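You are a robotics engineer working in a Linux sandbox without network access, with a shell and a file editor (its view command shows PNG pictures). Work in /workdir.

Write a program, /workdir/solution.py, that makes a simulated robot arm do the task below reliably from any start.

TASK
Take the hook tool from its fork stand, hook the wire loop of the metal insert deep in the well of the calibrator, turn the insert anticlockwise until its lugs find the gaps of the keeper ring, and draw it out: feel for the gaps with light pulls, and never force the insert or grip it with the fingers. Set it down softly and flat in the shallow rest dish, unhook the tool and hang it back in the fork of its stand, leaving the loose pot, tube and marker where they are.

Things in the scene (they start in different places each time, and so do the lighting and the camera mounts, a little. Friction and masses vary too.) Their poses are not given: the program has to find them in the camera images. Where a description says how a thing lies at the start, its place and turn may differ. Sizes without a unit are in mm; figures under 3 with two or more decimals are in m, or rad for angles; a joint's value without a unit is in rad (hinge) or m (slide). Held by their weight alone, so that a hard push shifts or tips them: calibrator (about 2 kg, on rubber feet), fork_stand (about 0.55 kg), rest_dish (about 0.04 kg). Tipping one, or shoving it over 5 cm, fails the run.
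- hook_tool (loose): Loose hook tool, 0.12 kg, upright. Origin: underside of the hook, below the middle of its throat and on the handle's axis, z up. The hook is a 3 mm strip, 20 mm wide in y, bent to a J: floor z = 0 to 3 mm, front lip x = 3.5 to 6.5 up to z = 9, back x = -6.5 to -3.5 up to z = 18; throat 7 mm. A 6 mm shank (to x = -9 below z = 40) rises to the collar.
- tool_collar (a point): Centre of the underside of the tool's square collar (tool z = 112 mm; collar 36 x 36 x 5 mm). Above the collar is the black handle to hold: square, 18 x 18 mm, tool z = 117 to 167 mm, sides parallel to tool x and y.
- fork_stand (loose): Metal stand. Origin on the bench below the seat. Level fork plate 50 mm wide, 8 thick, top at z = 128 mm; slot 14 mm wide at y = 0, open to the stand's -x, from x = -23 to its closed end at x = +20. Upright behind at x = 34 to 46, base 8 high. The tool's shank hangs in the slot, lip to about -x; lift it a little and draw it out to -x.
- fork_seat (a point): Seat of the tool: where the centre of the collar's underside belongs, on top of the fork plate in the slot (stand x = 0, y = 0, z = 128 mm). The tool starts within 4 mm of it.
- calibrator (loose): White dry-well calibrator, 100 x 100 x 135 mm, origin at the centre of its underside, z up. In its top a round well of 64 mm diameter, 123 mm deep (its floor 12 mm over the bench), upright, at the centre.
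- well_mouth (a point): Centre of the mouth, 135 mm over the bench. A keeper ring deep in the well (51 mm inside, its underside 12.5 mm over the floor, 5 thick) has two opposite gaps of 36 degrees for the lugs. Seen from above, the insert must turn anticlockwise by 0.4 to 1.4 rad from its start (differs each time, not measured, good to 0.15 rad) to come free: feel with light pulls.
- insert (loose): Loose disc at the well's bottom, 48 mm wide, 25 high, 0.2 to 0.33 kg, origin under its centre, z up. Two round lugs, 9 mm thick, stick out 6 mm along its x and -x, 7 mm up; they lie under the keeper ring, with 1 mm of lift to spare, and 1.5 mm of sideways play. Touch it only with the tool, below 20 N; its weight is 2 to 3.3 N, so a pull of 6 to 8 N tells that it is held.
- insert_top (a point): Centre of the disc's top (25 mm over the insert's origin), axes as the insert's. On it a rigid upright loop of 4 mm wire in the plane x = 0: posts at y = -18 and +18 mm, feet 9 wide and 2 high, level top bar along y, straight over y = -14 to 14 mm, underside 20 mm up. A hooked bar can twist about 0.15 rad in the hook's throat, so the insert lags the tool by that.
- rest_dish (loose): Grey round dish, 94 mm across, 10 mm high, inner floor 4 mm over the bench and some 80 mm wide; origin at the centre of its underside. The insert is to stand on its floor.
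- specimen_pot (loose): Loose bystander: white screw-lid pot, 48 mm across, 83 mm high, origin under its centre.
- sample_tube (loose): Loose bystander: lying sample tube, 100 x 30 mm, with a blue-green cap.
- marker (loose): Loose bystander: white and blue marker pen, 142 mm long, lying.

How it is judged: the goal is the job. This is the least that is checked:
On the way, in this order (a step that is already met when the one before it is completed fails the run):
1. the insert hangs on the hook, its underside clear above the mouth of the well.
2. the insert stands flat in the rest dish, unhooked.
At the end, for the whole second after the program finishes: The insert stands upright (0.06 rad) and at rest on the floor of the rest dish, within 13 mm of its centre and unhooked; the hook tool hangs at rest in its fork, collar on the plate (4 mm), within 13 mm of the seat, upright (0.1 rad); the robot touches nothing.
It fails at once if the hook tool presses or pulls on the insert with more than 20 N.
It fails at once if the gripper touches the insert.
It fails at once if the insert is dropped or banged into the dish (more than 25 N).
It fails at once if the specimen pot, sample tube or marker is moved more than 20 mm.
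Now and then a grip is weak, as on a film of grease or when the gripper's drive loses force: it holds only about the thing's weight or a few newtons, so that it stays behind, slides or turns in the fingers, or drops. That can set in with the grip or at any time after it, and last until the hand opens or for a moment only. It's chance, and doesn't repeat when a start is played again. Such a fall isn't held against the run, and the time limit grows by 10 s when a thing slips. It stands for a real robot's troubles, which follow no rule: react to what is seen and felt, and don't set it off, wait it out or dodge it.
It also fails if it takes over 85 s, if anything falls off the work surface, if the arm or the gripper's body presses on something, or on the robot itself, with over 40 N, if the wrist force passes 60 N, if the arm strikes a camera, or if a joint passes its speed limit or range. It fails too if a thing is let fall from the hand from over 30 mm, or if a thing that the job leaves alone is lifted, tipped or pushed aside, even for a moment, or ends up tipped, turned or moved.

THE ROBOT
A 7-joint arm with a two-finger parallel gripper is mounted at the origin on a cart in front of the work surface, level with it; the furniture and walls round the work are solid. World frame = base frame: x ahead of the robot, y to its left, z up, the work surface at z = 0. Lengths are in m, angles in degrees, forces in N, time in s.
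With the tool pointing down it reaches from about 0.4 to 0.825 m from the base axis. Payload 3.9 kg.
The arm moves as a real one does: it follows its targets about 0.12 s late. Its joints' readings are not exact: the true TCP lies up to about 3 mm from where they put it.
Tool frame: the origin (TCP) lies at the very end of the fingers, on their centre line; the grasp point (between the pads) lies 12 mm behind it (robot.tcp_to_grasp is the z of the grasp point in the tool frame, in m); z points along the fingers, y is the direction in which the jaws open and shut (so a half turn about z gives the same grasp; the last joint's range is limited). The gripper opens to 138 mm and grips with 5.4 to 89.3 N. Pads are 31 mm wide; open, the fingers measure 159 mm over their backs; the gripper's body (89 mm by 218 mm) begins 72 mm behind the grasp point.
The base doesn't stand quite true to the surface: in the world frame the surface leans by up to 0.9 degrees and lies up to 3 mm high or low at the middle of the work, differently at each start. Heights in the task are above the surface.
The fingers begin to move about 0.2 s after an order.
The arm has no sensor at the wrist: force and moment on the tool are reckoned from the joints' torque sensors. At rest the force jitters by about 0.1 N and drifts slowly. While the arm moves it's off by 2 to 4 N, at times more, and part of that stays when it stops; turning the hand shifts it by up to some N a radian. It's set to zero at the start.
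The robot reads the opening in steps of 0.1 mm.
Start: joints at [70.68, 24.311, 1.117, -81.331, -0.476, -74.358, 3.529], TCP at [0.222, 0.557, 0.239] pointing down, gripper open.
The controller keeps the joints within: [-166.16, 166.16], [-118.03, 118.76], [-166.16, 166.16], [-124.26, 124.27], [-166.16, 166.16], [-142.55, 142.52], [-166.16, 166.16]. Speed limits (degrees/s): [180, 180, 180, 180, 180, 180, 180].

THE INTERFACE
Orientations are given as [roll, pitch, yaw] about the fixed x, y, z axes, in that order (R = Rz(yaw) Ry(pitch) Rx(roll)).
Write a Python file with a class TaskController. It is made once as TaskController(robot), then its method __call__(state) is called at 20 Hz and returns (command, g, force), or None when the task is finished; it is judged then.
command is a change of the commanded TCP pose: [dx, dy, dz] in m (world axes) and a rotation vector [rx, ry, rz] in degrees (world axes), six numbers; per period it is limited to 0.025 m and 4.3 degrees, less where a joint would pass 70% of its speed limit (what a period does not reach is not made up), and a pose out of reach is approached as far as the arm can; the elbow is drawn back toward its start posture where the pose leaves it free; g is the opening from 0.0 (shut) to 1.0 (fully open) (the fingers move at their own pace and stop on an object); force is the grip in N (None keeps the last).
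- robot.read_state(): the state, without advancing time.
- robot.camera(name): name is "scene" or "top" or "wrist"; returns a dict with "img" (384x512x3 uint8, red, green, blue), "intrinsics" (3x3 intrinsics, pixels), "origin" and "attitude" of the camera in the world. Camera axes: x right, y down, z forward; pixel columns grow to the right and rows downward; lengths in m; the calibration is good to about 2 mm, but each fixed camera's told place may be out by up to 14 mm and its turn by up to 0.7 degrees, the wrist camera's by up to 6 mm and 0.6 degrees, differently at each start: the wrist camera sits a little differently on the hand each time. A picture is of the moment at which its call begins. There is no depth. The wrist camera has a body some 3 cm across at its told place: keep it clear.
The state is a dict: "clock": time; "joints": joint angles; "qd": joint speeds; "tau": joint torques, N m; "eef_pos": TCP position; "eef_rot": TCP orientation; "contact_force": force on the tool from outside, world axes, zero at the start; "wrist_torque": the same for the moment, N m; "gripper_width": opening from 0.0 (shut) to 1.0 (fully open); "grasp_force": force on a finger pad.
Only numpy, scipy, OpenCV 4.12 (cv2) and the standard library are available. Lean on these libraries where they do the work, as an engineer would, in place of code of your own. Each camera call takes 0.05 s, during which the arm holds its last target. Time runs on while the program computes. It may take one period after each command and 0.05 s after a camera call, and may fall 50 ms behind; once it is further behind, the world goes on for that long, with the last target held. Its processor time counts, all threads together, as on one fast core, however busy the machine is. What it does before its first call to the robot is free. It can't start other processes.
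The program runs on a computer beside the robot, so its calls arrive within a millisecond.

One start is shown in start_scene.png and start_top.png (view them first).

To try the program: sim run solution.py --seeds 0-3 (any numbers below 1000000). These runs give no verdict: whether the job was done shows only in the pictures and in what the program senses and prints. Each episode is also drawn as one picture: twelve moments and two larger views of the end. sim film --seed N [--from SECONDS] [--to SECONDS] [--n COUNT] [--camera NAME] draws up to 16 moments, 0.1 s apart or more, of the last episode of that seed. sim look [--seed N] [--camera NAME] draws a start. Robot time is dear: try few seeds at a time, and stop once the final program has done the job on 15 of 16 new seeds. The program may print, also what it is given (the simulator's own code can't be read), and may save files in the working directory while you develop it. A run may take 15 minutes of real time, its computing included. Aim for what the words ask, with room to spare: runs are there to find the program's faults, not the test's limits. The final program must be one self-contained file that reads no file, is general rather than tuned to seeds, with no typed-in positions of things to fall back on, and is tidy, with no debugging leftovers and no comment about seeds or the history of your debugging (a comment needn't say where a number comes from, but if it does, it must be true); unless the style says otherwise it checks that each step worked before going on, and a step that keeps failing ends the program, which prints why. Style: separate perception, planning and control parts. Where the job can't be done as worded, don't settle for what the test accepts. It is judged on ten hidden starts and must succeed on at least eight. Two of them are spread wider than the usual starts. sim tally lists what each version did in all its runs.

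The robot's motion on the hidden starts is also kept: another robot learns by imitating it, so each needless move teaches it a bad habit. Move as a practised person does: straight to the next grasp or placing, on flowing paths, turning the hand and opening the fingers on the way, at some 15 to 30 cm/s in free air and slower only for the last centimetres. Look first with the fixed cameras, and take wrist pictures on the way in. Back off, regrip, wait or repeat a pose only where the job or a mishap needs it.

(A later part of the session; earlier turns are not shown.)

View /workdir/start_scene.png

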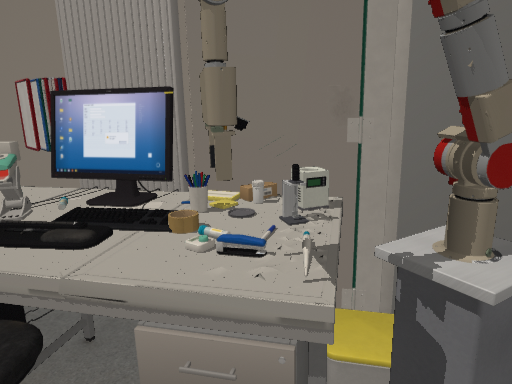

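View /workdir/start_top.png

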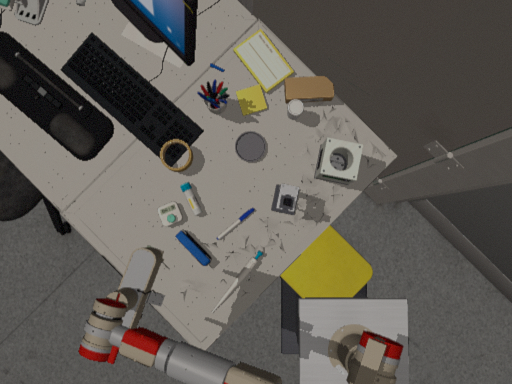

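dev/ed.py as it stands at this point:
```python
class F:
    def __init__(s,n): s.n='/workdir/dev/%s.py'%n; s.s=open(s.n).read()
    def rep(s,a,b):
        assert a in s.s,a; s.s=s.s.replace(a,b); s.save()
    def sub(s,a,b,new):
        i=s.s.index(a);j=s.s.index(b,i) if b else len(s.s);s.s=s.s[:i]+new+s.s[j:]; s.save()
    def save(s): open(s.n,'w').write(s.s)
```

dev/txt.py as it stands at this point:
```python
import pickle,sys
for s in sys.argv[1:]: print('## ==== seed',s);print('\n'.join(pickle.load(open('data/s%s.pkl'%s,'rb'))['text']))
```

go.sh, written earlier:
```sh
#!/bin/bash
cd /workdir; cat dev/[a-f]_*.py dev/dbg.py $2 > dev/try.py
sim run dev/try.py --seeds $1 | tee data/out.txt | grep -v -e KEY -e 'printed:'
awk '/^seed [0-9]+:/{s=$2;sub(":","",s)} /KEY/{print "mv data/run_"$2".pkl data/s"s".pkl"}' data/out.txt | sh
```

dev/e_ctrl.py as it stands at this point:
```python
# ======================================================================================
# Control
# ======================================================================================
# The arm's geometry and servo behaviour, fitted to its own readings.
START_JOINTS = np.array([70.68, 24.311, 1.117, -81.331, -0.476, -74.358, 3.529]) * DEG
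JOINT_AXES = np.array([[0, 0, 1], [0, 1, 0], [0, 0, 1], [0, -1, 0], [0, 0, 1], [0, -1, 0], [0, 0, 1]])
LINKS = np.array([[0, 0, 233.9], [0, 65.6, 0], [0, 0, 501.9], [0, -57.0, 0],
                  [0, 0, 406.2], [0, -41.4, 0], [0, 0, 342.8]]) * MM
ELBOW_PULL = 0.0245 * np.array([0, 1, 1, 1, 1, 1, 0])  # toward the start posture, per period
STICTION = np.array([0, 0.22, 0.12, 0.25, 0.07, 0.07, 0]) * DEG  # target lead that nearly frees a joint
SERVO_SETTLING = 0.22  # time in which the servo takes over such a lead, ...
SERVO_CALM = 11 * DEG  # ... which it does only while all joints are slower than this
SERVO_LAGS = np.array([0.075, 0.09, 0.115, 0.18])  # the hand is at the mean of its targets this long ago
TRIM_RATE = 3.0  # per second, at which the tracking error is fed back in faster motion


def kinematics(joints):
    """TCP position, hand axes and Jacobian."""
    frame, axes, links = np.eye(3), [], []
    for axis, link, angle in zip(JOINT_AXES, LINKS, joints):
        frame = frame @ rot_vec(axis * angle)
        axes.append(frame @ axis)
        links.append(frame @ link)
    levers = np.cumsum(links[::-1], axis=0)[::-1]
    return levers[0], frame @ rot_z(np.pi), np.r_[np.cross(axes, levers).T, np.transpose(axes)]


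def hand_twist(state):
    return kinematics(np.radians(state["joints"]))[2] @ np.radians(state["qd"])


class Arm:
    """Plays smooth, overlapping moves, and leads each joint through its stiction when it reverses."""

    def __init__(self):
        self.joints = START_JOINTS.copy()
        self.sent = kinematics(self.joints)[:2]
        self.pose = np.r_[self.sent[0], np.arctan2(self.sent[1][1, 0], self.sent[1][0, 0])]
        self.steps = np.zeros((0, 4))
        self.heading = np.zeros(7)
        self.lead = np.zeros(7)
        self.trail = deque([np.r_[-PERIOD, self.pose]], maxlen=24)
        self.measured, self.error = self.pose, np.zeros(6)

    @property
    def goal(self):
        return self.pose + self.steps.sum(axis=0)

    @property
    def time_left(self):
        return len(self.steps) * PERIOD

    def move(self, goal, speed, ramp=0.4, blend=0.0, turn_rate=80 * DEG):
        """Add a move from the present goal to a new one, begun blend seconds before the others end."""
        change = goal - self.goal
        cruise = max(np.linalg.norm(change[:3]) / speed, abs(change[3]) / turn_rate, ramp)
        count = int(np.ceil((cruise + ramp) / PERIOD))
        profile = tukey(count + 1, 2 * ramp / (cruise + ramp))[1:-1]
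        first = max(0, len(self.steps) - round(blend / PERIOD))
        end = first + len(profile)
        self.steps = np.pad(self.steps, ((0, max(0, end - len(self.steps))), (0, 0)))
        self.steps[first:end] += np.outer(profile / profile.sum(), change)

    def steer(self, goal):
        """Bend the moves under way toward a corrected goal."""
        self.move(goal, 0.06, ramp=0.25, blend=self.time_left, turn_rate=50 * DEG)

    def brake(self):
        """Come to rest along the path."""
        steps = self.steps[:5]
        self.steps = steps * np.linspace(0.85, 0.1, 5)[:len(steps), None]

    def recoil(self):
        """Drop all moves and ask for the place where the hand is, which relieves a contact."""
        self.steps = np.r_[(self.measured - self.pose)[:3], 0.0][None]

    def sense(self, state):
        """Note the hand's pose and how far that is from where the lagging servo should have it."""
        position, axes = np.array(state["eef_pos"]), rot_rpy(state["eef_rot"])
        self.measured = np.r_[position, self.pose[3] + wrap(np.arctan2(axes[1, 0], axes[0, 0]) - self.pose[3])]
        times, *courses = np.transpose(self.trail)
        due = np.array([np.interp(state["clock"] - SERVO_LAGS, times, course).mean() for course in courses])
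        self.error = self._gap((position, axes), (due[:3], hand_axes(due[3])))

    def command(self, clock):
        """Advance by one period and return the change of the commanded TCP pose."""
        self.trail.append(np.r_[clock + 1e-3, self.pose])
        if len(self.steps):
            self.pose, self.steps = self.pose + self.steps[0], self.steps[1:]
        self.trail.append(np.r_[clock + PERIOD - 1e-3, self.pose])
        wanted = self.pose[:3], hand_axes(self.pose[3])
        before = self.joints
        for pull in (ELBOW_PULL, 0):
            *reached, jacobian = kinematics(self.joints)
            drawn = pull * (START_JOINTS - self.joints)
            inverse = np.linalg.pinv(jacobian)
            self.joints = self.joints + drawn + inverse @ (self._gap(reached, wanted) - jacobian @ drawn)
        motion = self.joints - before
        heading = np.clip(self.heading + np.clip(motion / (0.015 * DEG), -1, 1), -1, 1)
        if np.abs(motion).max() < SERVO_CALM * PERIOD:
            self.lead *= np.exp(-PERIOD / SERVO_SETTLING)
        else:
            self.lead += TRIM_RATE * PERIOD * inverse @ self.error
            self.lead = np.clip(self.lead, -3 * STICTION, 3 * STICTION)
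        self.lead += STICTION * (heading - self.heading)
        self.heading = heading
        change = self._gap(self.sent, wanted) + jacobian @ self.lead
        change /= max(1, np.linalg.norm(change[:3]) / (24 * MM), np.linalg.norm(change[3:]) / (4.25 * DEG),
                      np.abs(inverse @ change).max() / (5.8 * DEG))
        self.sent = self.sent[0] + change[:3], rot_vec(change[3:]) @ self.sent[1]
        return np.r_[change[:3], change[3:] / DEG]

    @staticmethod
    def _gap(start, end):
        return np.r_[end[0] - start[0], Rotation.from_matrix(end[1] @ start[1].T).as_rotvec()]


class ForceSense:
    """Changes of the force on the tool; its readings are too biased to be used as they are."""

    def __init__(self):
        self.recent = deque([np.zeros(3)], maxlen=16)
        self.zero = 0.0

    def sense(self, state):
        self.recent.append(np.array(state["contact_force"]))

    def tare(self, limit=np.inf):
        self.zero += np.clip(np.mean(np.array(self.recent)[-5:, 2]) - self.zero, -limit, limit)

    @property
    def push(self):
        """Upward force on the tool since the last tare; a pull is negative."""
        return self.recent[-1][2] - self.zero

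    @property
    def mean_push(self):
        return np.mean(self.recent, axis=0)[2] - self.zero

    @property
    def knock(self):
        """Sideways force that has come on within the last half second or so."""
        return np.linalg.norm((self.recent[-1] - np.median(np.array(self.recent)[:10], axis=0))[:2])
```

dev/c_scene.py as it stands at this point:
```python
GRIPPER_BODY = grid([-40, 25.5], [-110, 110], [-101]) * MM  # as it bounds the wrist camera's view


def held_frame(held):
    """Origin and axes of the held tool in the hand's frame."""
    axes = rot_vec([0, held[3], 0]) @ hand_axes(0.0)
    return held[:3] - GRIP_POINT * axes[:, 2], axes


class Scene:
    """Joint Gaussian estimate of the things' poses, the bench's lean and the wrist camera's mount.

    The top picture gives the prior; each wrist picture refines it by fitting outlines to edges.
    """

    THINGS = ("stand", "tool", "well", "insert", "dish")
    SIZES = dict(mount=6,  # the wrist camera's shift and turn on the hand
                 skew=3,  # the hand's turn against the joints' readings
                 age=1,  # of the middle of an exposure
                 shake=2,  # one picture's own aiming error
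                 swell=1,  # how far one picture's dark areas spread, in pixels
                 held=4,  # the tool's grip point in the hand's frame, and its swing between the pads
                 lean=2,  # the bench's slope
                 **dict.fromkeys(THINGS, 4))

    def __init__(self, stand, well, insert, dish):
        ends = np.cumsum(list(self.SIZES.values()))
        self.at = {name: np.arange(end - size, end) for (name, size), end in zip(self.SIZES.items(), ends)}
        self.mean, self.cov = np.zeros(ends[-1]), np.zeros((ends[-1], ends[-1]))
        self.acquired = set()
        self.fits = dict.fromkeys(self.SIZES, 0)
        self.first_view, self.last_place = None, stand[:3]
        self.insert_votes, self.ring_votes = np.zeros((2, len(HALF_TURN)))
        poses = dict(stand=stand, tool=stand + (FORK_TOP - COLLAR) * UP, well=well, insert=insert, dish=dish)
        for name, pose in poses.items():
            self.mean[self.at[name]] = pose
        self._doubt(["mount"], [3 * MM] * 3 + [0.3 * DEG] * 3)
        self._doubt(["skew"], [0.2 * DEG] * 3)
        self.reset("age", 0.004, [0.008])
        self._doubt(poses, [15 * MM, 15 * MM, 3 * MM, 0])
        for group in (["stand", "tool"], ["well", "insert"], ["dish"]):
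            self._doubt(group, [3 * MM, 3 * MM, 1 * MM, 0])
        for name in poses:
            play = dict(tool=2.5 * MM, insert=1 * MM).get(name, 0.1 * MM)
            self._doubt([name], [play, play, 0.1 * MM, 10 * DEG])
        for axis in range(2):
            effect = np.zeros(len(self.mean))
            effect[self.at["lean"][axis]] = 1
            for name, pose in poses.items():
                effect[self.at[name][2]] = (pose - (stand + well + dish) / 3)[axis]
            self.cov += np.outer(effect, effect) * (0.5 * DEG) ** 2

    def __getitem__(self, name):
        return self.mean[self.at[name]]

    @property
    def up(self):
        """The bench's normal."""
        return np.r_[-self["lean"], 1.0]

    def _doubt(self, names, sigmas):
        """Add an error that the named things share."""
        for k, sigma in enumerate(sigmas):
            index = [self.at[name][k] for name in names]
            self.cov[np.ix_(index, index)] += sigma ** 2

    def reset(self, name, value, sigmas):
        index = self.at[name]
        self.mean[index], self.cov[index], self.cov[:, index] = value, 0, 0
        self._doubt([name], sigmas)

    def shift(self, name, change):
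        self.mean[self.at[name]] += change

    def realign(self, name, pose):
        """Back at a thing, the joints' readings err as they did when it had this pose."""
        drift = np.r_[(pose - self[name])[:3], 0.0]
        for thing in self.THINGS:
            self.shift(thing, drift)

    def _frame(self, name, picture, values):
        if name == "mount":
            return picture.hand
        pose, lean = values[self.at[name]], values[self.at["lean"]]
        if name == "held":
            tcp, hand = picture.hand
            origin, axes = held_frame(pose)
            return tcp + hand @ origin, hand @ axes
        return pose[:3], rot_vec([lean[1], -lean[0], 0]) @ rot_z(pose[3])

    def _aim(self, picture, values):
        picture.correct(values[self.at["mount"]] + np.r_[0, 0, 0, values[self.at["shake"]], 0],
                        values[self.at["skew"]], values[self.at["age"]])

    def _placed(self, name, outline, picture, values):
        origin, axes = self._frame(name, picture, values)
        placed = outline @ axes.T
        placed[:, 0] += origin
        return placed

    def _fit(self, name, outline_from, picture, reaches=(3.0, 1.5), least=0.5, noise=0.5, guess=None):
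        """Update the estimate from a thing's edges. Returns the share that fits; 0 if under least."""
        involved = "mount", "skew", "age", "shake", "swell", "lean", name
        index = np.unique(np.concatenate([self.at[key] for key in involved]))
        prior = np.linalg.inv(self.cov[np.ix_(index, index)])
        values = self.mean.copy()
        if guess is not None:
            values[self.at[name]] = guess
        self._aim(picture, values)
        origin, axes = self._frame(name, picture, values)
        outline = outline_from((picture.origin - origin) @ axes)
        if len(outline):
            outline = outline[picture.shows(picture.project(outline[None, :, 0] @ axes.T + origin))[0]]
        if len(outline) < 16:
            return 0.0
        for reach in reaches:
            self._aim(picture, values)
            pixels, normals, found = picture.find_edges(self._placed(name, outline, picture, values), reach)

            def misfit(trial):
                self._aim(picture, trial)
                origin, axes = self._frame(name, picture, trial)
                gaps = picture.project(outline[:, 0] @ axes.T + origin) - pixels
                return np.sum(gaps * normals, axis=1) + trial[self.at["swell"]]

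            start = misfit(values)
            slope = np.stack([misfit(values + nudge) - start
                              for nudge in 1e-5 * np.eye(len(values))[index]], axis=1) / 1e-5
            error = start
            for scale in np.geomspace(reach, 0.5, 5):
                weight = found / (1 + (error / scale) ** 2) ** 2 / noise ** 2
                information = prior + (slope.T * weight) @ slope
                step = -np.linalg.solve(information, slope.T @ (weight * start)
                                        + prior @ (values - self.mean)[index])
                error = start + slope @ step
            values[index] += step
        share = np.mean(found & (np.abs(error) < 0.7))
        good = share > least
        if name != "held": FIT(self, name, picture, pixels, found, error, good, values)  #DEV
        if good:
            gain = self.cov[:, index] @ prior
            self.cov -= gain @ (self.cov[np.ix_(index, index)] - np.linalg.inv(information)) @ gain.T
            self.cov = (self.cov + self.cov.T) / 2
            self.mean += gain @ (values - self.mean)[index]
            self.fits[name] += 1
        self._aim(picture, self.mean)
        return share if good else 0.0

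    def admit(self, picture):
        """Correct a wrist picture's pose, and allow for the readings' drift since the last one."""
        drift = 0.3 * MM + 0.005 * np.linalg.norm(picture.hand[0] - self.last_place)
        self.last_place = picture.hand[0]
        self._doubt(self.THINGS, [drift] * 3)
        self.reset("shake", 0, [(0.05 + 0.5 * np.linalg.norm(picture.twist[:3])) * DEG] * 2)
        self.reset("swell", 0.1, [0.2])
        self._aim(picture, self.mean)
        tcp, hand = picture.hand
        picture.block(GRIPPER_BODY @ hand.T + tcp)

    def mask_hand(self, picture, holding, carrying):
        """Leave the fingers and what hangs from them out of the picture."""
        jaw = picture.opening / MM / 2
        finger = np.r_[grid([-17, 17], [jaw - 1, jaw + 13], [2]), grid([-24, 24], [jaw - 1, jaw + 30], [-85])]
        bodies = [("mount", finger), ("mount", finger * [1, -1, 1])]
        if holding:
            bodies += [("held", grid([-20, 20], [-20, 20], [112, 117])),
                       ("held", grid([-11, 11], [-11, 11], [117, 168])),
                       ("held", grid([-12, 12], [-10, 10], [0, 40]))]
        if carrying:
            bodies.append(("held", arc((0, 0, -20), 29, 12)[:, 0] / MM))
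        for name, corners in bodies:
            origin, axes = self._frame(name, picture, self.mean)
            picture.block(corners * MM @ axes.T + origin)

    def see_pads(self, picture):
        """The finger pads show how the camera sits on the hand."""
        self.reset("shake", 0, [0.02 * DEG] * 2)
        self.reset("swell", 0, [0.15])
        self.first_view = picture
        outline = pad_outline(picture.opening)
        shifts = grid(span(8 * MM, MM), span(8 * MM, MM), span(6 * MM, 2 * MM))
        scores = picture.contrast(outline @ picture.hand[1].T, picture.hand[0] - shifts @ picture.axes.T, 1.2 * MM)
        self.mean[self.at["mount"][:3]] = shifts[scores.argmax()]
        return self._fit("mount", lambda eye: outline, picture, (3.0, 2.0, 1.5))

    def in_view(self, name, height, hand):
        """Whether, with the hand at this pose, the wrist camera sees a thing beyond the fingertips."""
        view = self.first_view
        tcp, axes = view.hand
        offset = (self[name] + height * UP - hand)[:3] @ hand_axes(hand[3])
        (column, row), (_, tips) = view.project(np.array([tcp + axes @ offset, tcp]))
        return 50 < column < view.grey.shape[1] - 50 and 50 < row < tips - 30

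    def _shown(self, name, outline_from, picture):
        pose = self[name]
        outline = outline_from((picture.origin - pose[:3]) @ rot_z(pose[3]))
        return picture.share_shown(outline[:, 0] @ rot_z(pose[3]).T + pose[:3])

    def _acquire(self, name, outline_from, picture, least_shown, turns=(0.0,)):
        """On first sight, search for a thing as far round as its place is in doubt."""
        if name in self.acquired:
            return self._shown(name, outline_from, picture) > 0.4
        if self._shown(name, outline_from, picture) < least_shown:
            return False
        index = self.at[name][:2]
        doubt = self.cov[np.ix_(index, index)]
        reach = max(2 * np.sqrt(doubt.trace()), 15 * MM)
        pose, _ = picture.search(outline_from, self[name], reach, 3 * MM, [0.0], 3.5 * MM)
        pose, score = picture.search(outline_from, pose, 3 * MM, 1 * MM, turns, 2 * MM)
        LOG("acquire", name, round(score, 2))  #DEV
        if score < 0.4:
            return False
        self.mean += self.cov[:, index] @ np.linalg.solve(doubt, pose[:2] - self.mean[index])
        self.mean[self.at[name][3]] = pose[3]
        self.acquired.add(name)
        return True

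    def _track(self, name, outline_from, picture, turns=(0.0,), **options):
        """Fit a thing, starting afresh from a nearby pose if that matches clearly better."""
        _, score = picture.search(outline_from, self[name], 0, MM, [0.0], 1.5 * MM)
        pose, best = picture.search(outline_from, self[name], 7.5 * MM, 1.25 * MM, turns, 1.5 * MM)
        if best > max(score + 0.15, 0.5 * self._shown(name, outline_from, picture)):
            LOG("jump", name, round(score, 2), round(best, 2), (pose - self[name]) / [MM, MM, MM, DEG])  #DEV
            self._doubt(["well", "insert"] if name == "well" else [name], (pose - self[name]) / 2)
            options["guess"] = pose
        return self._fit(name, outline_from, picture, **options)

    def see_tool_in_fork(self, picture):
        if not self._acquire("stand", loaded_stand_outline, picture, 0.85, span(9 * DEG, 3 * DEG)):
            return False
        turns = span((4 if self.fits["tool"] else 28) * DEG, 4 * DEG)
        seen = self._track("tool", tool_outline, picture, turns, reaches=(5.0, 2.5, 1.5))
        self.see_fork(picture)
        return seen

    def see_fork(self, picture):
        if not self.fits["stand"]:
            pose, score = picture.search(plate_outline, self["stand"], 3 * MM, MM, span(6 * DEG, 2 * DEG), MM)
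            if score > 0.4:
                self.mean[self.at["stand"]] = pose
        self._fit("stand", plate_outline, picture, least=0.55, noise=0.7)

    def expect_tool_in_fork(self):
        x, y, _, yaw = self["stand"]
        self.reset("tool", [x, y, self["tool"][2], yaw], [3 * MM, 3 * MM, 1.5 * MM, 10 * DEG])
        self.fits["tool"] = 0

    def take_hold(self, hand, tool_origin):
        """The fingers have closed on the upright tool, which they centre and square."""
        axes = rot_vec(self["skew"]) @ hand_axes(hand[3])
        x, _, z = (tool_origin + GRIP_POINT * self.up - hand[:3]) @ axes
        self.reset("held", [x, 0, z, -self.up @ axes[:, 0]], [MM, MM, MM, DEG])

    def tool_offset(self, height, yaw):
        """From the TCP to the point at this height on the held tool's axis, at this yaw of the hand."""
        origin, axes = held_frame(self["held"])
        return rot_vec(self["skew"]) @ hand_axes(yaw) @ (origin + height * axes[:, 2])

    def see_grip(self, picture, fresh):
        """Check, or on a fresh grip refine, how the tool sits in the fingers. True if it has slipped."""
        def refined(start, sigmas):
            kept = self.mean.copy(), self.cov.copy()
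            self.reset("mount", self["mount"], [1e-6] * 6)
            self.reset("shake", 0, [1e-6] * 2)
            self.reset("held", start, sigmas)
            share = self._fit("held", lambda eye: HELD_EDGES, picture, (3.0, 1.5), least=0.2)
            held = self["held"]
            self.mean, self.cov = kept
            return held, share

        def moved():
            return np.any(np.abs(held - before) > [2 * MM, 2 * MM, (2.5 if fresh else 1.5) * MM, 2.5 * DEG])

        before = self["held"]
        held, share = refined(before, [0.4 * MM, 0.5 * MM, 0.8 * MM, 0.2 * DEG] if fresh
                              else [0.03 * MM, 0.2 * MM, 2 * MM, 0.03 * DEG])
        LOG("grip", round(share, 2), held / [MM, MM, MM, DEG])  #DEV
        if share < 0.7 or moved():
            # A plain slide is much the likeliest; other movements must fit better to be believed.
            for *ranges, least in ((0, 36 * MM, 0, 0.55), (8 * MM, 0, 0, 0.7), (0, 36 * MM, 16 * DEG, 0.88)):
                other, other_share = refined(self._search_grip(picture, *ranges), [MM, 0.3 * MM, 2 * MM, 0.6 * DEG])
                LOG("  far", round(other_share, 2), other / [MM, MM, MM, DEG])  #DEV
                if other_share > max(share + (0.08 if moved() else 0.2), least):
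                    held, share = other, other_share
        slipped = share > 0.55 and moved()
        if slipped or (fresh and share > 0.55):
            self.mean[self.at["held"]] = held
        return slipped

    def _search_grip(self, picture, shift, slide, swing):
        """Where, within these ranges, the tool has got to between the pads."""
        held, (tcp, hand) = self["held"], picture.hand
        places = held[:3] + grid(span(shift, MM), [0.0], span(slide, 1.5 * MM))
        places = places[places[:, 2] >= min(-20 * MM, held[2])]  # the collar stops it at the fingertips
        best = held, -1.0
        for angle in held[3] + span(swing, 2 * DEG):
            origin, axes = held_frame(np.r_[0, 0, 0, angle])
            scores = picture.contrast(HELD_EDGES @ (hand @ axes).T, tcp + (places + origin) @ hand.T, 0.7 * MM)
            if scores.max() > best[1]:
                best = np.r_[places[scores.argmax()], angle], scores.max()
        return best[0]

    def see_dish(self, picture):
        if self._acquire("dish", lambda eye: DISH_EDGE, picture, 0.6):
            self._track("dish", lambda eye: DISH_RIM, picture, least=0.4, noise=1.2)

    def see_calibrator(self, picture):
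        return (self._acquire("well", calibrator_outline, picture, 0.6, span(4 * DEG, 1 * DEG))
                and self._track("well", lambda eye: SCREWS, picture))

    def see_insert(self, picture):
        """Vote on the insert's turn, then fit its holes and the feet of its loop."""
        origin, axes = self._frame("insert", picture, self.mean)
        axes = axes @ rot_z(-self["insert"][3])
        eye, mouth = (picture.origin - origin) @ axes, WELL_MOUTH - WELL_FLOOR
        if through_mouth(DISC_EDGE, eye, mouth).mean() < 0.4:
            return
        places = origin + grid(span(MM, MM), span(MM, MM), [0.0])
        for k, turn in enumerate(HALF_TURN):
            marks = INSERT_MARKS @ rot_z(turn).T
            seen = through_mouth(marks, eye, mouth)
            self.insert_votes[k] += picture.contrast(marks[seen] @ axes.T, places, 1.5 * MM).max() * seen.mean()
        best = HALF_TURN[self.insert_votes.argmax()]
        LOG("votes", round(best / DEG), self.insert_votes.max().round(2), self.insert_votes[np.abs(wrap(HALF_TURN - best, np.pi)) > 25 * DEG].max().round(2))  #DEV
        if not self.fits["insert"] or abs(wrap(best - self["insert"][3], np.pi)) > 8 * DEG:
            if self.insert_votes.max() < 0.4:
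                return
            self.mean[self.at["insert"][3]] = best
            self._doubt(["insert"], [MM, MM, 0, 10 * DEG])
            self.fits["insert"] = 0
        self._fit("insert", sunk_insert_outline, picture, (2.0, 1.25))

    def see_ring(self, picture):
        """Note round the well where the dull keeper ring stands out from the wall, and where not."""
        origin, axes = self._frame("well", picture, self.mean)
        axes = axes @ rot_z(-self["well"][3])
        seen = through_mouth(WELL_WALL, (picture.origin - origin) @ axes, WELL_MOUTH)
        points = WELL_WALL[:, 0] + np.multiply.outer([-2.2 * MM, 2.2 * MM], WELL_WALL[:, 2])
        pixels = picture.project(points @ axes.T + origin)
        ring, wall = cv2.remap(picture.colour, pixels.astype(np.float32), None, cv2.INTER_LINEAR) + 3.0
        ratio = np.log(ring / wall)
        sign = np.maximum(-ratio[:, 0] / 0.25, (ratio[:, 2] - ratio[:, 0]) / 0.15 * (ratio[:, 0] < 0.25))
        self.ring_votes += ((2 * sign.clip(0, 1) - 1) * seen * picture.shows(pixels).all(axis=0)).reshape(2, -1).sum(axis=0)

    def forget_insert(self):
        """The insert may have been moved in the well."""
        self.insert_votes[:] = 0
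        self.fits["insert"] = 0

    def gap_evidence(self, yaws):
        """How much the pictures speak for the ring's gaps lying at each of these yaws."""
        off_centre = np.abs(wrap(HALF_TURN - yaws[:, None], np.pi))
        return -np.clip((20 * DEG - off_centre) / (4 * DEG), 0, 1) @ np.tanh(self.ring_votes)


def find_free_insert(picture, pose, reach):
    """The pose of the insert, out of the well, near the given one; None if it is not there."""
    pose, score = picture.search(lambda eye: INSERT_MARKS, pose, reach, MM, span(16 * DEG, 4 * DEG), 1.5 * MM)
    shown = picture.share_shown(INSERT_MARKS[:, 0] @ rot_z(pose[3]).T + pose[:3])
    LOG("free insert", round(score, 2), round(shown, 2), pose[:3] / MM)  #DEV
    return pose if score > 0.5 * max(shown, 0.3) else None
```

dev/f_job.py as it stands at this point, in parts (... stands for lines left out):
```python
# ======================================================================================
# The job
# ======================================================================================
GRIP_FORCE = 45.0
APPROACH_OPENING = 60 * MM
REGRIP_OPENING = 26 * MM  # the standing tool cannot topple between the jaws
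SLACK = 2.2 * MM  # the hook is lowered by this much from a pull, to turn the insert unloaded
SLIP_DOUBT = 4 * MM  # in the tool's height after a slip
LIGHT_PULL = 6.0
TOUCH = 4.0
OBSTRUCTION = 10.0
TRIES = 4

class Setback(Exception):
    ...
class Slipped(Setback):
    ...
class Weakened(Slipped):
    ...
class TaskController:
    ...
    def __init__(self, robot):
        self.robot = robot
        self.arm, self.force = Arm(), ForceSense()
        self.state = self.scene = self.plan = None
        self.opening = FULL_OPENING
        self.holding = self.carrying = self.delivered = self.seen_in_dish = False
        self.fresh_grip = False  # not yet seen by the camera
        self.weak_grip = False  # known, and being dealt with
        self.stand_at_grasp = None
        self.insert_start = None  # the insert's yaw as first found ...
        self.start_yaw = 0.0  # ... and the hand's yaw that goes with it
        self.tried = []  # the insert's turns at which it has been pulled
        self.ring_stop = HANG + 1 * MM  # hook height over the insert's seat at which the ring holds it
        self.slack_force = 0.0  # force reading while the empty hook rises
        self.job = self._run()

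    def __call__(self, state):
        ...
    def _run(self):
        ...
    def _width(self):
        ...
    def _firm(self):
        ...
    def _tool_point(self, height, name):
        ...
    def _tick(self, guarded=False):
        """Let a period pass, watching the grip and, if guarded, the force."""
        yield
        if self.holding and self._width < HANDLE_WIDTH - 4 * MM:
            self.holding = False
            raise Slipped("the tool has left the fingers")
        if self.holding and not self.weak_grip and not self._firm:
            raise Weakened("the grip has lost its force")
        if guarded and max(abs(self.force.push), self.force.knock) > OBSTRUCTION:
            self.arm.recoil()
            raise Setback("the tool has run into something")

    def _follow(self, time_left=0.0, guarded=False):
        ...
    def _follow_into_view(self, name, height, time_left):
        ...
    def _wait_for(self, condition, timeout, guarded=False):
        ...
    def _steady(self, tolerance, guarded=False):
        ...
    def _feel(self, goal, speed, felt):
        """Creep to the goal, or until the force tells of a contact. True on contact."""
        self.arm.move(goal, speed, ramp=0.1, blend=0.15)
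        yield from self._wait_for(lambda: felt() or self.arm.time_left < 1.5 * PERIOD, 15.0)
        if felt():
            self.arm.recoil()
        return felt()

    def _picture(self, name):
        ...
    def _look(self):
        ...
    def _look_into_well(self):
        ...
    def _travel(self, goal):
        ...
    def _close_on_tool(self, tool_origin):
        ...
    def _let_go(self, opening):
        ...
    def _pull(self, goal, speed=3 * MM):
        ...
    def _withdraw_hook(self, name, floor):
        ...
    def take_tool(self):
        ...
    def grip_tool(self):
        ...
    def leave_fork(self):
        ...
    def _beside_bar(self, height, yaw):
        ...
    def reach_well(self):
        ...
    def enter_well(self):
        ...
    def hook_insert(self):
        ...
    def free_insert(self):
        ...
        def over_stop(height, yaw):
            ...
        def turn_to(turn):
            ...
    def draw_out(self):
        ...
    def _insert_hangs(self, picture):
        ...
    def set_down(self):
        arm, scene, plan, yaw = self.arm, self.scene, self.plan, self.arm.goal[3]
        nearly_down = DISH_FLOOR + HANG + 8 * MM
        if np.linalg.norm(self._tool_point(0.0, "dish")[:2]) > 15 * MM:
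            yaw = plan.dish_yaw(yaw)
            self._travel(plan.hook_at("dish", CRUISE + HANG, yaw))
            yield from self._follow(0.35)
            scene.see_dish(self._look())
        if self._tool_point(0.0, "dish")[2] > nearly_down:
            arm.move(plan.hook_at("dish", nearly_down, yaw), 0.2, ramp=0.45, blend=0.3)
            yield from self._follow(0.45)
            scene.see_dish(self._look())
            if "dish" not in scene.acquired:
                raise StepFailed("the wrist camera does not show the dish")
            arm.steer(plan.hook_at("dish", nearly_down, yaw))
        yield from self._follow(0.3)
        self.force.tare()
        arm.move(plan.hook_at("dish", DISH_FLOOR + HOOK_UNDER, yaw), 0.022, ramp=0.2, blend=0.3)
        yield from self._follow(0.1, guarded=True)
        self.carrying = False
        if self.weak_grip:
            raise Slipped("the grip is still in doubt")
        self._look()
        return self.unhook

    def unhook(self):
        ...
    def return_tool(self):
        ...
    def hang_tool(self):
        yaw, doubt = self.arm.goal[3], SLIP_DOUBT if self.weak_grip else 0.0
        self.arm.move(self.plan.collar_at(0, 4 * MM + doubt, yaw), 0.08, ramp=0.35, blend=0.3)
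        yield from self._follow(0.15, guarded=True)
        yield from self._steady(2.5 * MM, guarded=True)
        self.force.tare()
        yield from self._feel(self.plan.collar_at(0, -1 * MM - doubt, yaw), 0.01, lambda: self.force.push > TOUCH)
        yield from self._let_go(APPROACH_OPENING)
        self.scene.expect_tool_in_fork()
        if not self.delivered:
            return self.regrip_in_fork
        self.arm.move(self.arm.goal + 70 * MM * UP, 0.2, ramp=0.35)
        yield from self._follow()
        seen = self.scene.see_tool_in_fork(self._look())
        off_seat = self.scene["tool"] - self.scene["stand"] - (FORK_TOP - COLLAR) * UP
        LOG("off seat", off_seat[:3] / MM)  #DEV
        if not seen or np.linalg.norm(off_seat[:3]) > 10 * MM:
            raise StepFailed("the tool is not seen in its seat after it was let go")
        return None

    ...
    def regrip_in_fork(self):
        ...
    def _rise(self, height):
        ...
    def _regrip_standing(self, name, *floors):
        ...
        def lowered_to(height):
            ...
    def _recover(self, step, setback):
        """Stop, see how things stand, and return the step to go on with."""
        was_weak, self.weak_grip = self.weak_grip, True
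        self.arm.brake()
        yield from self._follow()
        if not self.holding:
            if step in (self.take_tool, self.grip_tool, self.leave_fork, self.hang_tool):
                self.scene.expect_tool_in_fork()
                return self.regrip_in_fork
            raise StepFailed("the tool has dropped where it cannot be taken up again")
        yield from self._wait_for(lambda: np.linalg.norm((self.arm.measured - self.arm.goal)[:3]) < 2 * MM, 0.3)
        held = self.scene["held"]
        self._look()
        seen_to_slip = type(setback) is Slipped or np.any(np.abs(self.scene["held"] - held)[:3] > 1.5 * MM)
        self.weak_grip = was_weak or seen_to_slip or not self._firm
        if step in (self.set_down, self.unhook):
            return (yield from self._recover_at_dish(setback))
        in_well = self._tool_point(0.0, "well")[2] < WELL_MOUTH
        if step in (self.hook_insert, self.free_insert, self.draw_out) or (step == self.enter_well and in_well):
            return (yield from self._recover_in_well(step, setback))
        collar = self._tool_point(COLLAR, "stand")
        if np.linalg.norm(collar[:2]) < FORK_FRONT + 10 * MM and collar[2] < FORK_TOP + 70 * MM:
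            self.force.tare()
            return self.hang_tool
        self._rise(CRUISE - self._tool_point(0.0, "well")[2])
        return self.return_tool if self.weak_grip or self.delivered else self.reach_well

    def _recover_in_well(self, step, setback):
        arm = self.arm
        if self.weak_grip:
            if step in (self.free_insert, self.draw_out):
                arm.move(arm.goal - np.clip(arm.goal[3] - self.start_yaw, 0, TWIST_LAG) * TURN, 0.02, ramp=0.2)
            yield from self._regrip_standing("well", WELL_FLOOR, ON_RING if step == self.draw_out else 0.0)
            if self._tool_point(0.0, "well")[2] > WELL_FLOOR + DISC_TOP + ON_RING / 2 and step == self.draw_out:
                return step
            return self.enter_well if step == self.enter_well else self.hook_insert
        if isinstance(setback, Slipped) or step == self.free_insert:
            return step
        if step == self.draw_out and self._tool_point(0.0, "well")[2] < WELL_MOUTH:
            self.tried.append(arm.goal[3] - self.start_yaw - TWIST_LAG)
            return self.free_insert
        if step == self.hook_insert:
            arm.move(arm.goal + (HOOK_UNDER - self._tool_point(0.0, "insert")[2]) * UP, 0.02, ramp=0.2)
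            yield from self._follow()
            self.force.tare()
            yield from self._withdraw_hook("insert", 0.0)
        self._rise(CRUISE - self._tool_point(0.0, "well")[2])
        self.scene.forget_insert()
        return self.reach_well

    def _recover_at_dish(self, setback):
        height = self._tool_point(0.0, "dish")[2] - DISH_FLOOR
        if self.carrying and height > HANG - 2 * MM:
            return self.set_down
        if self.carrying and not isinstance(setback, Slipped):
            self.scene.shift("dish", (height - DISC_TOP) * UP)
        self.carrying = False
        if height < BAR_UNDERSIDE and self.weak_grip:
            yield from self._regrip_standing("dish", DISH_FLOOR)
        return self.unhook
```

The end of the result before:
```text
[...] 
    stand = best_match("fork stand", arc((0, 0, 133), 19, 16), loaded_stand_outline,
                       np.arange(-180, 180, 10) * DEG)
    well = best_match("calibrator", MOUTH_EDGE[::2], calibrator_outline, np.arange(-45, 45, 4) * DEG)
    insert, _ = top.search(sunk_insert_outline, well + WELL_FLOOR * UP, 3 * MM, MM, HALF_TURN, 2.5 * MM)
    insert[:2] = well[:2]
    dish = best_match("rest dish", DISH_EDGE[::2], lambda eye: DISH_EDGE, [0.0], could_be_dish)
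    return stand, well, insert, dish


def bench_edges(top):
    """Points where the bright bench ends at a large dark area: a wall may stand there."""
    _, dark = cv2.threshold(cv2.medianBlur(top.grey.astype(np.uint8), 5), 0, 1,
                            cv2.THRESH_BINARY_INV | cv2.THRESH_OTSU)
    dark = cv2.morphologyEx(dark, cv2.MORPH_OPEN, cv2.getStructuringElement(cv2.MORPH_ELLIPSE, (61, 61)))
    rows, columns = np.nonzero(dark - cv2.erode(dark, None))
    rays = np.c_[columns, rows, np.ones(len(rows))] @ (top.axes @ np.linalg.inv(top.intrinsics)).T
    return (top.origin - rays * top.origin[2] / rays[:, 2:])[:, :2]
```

```bash
cd /workdir/dev; export OMP_NUM_THREADS=1
python3 - <<'E'
from ed import F
f=F('e_ctrl')
f.sub('    def recoil(self):','    def sense(self, state):\n        """Note the hand','''    def recoil(self, further=0.0):
        """Drop all moves and ask for the place where the hand is, or further back, to relieve a contact."""
        back = np.r_[(self.measured - self.pose)[:3], 0.0]
        self.steps = back[None]
        if further:
            self.move(self.goal + further * back / np.linalg.norm(back), 0.03, ramp=0.15, blend=PERIOD)

''')
f=F('c_scene')
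f.rep('''            for *ranges, least in ((0, 36 * MM, 0, 0.55), (8 * MM, 0, 0, 0.7), (0, 36 * MM, 16 * DEG, 0.88)):
''','''            for *ranges, least in ((0, 36 * MM, 0, 0.55), (8 * MM, 0, 0, 0.7),
                                   (0, 36 * MM, 16 * DEG, 0.8), (8 * MM, 6 * MM, 16 * DEG, 0.8)):
''')
f=F('f_job')
f.rep("REGRIP_OPENING = 26 * MM  # the standing tool cannot topple between the jaws","REGRIP_OPENING = 26 * MM")
f.rep('''            self.arm.recoil()
            raise Setback("the tool has run''','''            self.arm.recoil(3 * MM)
            raise Setback("the tool has run''')
f.rep('''        if self.weak_grip:
            raise Slipped("the grip is still in doubt")
''','')
f.rep('''        yield from self._feel(self.plan.collar_at(0, -1 * MM - doubt, yaw), 0.01, lambda: self.force.push > TOUCH)
''','''        below_seat = self.plan.collar_at(0, -4 * MM - doubt, yaw)
        if not (yield from self._feel(below_seat, 0.01, lambda: self.force.push > TOUCH or self._pushed_in(yaw))):
            raise Setback("the collar has not met the fork")
'''.replace(" or self._pushed_in(yaw)",""))
f.rep('''        self.arm.brake()
        yield from self._follow()
''','''        level_carry = self.carrying and self.arm.goal[2] > self.arm.pose[2] - 5 * MM
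        if isinstance(setback, Slipped) and not level_carry:  # braking would swing the insert
            self.arm.brake()
        yield from self._follow()
''')
E
sed -n '/def hang_tool/,/return None/p' f_job.py; python3 txt.py 8 12 15 | grep -e '##' -e far | head -90
```

```text
    def hang_tool(self):
        yaw, doubt = self.arm.goal[3], SLIP_DOUBT if self.weak_grip else 0.0
        self.arm.move(self.plan.collar_at(0, 4 * MM + doubt, yaw), 0.08, ramp=0.35, blend=0.3)
        yield from self._follow(0.15, guarded=True)
        yield from self._steady(2.5 * MM, guarded=True)
        self.force.tare()
        below_seat = self.plan.collar_at(0, -4 * MM - doubt, yaw)
        if not (yield from self._feel(below_seat, 0.01, lambda: self.force.push > TOUCH)):
            raise Setback("the collar has not met the fork")
        yield from self._let_go(APPROACH_OPENING)
        self.scene.expect_tool_in_fork()
        if not self.delivered:
            return self.regrip_in_fork
        self.arm.move(self.arm.goal + 70 * MM * UP, 0.2, ramp=0.35)
        yield from self._follow()
        seen = self.scene.see_tool_in_fork(self._look())
        off_seat = self.scene["tool"] - self.scene["stand"] - (FORK_TOP - COLLAR) * UP
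        LOG("off seat", off_seat[:3] / MM)  #DEV
        if not seen or np.linalg.norm(off_seat[:3]) > 10 * MM:
            raise StepFailed("the tool is not seen in its seat after it was let go")
        return None
## ==== seed 8
Traceback (most recent call last):
  File "/workdir/dev/txt.py", line 2, in <module>
    for s in sys.argv[1:]: print('## ==== seed',s);print('\n'.join(pickle.load(open('data/s%s.pkl'%s,'rb'))['text']))
                                                                               ~~~~^^^^^^^^^^^^^^^^^^^^^^^
FileNotFoundError: [Errno 2] No such file or directory: 'data/s8.pkl'
```

```bash
cd /workdir/dev; export OMP_NUM_THREADS=1
python3 - <<'E'
from ed import F
f=F('c_scene')
f.rep('''    def expect_tool_in_fork(self):''','''    def forget_fork(self):
        """The stand may have been nudged."""
        self._doubt(["stand"], [3 * MM, 3 * MM, 0, 3 * DEG])
        self.fits["stand"] = 0

    def expect_tool_in_fork(self):''')
f=F('f_job')
f.rep('''            raise Setback("the collar has not met the fork")
''','''            self._look()  # a weak grip lets the fork push the tool up unfelt
            if self._tool_point(COLLAR, "stand")[2] < FORK_TOP - 2.5 * MM - doubt:
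                raise Setback("the collar has not met the fork")
''')
f.rep('''            self.force.tare()
            return self.hang_tool
        self._rise(''','''            return (yield from self._recover_at_fork(setback))
        self._rise(''')
f.rep('''    def _recover_in_well(self''','''    def _recover_at_fork(self, setback):
        self.force.tare()
        if not isinstance(setback, Slipped):
            self.arm.move(self.plan.collar_at(FORK_FRONT, 30 * MM, self.arm.goal[3]), 0.06)
            yield from self._follow(guarded=True)
            self.scene.forget_fork()
            self.scene.see_fork(self._look())
        return self.hang_tool

    def _recover_in_well(self''')
f.rep('''        if isinstance(setback, Slipped) or step == self.free_insert:
''','''        if isinstance(setback, Slipped):
''')
f.rep('''        if step == self.hook_insert:
            arm.move(arm.goal + (HOOK_UNDER''','''        if step in (self.hook_insert, self.free_insert):
            self.ring_stop = RING_STOP
            arm.move(arm.goal + (HOOK_UNDER''')
f.rep('''        self.ring_stop = HANG + 1 * MM  # hook height over the insert's seat at which the ring holds it
''','''        self.ring_stop = RING_STOP  # until it has been felt
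''')
f.rep('''SLACK = 2.2''','''RING_STOP = HANG + 1 * MM  # hook height over the insert's seat at which the ring holds it
SLACK = 2.2''')
f.rep("if height < BAR_UNDERSIDE and self.weak_grip:","if height < BAR_UNDERSIDE and self.weak_grip and abs(self.scene[\"held\"][3]) < 3 * DEG:")
E
cd ..; dev/go.sh 0 dev/iC.txt; python3 dev/txt.py 0 | grep -e '##' -e likely;  dev/go.sh 15 dev/iA.txt; python3 dev/txt.py 15 | grep -e '##' -e far -e grip -e 'free ins' | tail -40
```

```text
seed 0: ran (41.73 s, 0.48 s of it while the program computed)
  peaks (forces smoothed over 0.04 s; joint_speed as a share of its limit): {'wrist_N': 12.3, 'joint_speed': 0.35}
    enter_well: the grip has lost its force
    Done: the insert stands in the dish and the tool hangs in its fork.
seed 0 drawn, picture: /workdir/pics/film_29_0.png
1 run
## ==== seed 0
0.00 ## take_tool
2.93 ## grip_tool
4.48 ## leave_fork
5.23 ## reach_well
6.23 ## enter_well
6.38 ## SETBACK the grip has lost its force
6.83 ## return_tool
8.83 ## hang_tool
10.93 ## regrip_in_fork
11.08 ## grip_tool
12.43 ## leave_fork
13.18 ## reach_well
14.13 ## enter_well
15.53 ## hook_insert
17.53 ## free -1.6 [-0.74  0.47 -4.04]
18.48 ## held -6.1 [-0.76 -0.01 -1.86]
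18.48 ## free_insert
18.48 likely [0.25 1.54] 0.0
19.38 likely [0.25 1.54] 0.0
20.88 ## held -6.1 [-5.36  1.8   0.43]
20.88 likely [0.46 1.54] 0.0
21.38 likely [0.46 1.54] 0.0
23.18 ## held -7.0 [-5.4   1.81  0.5 ]
23.18 likely [0.67 1.54] 0.0
23.68 likely [0.67 1.54] 0.0
25.58 ## held -7.0 [-5.2   1.94  0.61]
25.58 likely [0.88 1.54] 0.0
26.08 likely [0.88 1.54] 0.0
27.63 ## held -6.2 [-5.54  1.7   0.6 ]
27.63 likely [1.09 1.54] 0.0
28.13 likely [1.09 1.54] 0.0
30.08 ## free -2.1 [-5.08  1.73  1.77]
30.08 ## draw_out
31.93 ## set_down
35.13 ## unhook
36.23 ## return_tool
38.13 ## hang_tool
seed 15: ran (43.63 s, 0.47 s of it while the program computed)
  peaks (forces smoothed over 0.04 s; joint_speed as a share of its limit): {'wrist_N': 10.1, 'joint_speed': 0.36}
    reach_well: the grip has lost its force
    enter_well: the grip has lost its force
    free_insert: the grip has lost its force
    set_down: the grip has lost its force
    Done: the insert stands in the dish and the tool hangs in its fork.
seed 15 drawn, picture: /workdir/pics/film_30_15.png
1 run
31.57   far 0.7 [ -1.86  -0.92 -10.68  -0.96]
31.57   far 0.7 [ -1.86  -0.92 -10.68  -0.96]
31.57   far 0.7 [ -1.86  -0.92 -10.68  -0.96]
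31.57   far 0.74 [ -0.79  -0.52 -13.09  -2.2 ]
31.57 ## draw_out
33.38 grip 0.74 [ -1.32  -0.72 -11.45  -0.04]
33.38 free insert 0.48 0.5 [527.56 188.57 106.69]
33.38 ## set_down
34.17 grip 0.76 [ -1.31  -0.87 -11.46  -0.04]
34.27 ## SETBACK the grip has lost its force
34.73 grip 0.26 [ -1.31  -0.72 -14.72  -0.03]
34.73   far 0.43 [-1.08 -0.68 -7.11  0.11]
34.73   far 0.57 [ -3.61  -0.55 -10.03   0.23]
34.73   far 0.74 [ -1.56  -0.64 -10.64  -5.74]
34.73   far 0.74 [ -1.56  -0.64 -10.64  -5.74]
34.73 ## set_down
35.48 grip 0.3 [ -1.31  -0.77 -14.94  -0.03]
35.48   far 0.43 [-1.5  -0.63 -7.26 -0.06]
35.48   far 0.54 [-3.27 -0.56 -9.64 -0.56]
35.48   far 0.67 [ -1.84  -0.68 -10.19  -4.8 ]
35.48   far 0.7 [-2.59 -0.72 -8.68 -4.35]
36.62 grip 0.35 [ -1.31  -0.51 -13.65  -0.03]
36.62   far 0.48 [ -1.61  -0.55 -14.63   0.01]
36.62   far 0.59 [-3.07 -0.51 -9.95 -0.49]
36.62   far 0.74 [ -1.86  -0.63 -10.17  -4.76]
36.62   far 0.7 [-2.6  -0.68 -8.7  -4.38]
36.62 ## unhook
37.73 grip 0.28 [ -1.31  -0.73 -15.11  -0.03]
37.73   far 0.43 [-1.46 -0.59 -7.29 -0.03]
37.73   far 0.5 [ -3.15  -0.5  -10.05  -0.2 ]
37.73   far 0.76 [ -1.85  -0.67 -10.26  -4.81]
37.73   far 0.63 [-2.52 -0.82 -8.79 -4.33]
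37.73 free insert 0.53 1.0 [490.7  327.03  -2.24]
37.73 ## return_tool
39.42 grip 0.24 [ -1.31  -0.81 -15.05  -0.03]
39.42   far 0.5 [-0.43 -0.64 -8.49  0.64]
39.42   far 0.54 [ -3.21  -0.54 -10.07  -0.24]
39.42   far 0.76 [ -1.91  -0.71 -10.16  -4.8 ]
39.42   far 0.76 [ -1.91  -0.71 -10.16  -4.8 ]
39.83 ## hang_tool
```

```bash
cd /workdir/dev; export OMP_NUM_THREADS=1
python3 - <<'E'
from ed import F
f=F('c_scene')
f.rep("(0, 36 * MM, 16 * DEG, 0.8), (8 * MM, 6 * MM, 16 * DEG, 0.8)","(0, 36 * MM, 16 * DEG, 0.7), (8 * MM, 6 * MM, 16 * DEG, 0.8)")
E
cd ..; python3 dev/t8.py a1 a4 b3 b4 b5 b6 b7 b8 b9 b10 b11 b12 b13 b14 2>&1 | grep -i -e slip -e == -e far | head -70; cat dev/t8.py
```

View /workdir/pics/film_30_15.png

```text
   SLIP 6.5 [-1.03 -0.33 -8.94 -0.17]
   SLIP 6.0 [-0.01 -0.74  0.05  0.37]
   SLIP 5.8 [ 0.05 -0.63 -7.79  0.35]
   SLIP 12.3 [  0.22  -0.64 -10.13   0.28]
exec(open('dev/lib.py').read())
out=[]
LOG=lambda *a:a[0] in('jump',) and out.append('J%s%s'%(a[1],a[4].round().astype(int)))
def FIT(s,n,pic,px,f,e,g,v): out.append('%s%.2f'%(n[0],np.mean(f&(abs(e)<.7)))+('(z%.1f)'%(v[s.at[n]][2]*1e3) if n=='dish' else ''))
for fn in sys.argv[1:]:
    D=pickle.load(open(f'old/{fn}.pkl','rb'));P=D['pics'];mk=dict((m,t) for t,m in D['marks'][::-1]);S=Scene(*survey(pic(P[0])));S.see_pads(pic(P[1]));out.clear();was=False;G=[];tm=0
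    t1=mk.get('in',mk.get('hook_insert'));t2=mk.get('carry',mk.get('set_down',99));t3=mk.get('unhook',99)
    for w in P[2:-1]:
        st=w['state'];t=st['clock'];p=pic(w);h=p.opening<.02;S.admit(p)
        if h:
            if not was: last=next(x for _,_,x in D['log'] if x['clock']>last['clock'] and x['grasp_force']>30);S.take_hold(np.r_[last['eef_pos'],last['eef_rot'][2]*DEG],S['tool'][:3])
            t0=time.process_time()
            if S.see_grip(p,not was): out.append('\n   SLIP %.1f %s\n'%(t,S['held']/[MM,MM,MM,DEG]))
            tm=max(tm,time.process_time()-t0)
            true=S['held']
            for d in ([0,0,3,0],[0,0,7,0],[0,0,0,6],[1,0,5,4]):
                S.mean[S.at['held']]=true-np.array(d)*[MM,MM,MM,DEG];sl=S.see_grip(p,False);G.append(np.r_[sl,np.abs(S['held']-true)/[MM,MM,MM,DEG]])
            S.mean[S.at['held']]=true
        elif was: S.expect_tool_in_fork()
        S.mask_hand(p,h,t2<t<t3);was=h;last=st
        if not h: S.see_tool_in_fork(p)
        if S.fits['tool'] and t<t1+.1 and S.see_calibrator(p): S.see_insert(p)
        if S.fits['tool'] and (t<t1-1 or t2<t<t3-.2): S.see_dish(p)
        if t>t3+2: S.see_fork(p)
        out.append('|')
    G=np.array(G).reshape(-1,4,5);print(fn,' '.join(out),'age',S['age']*1e3);print('     detect',G[...,0].mean(0),'maxerr z',G[...,3].max(0),'swing',G[...,4].max(0))
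```

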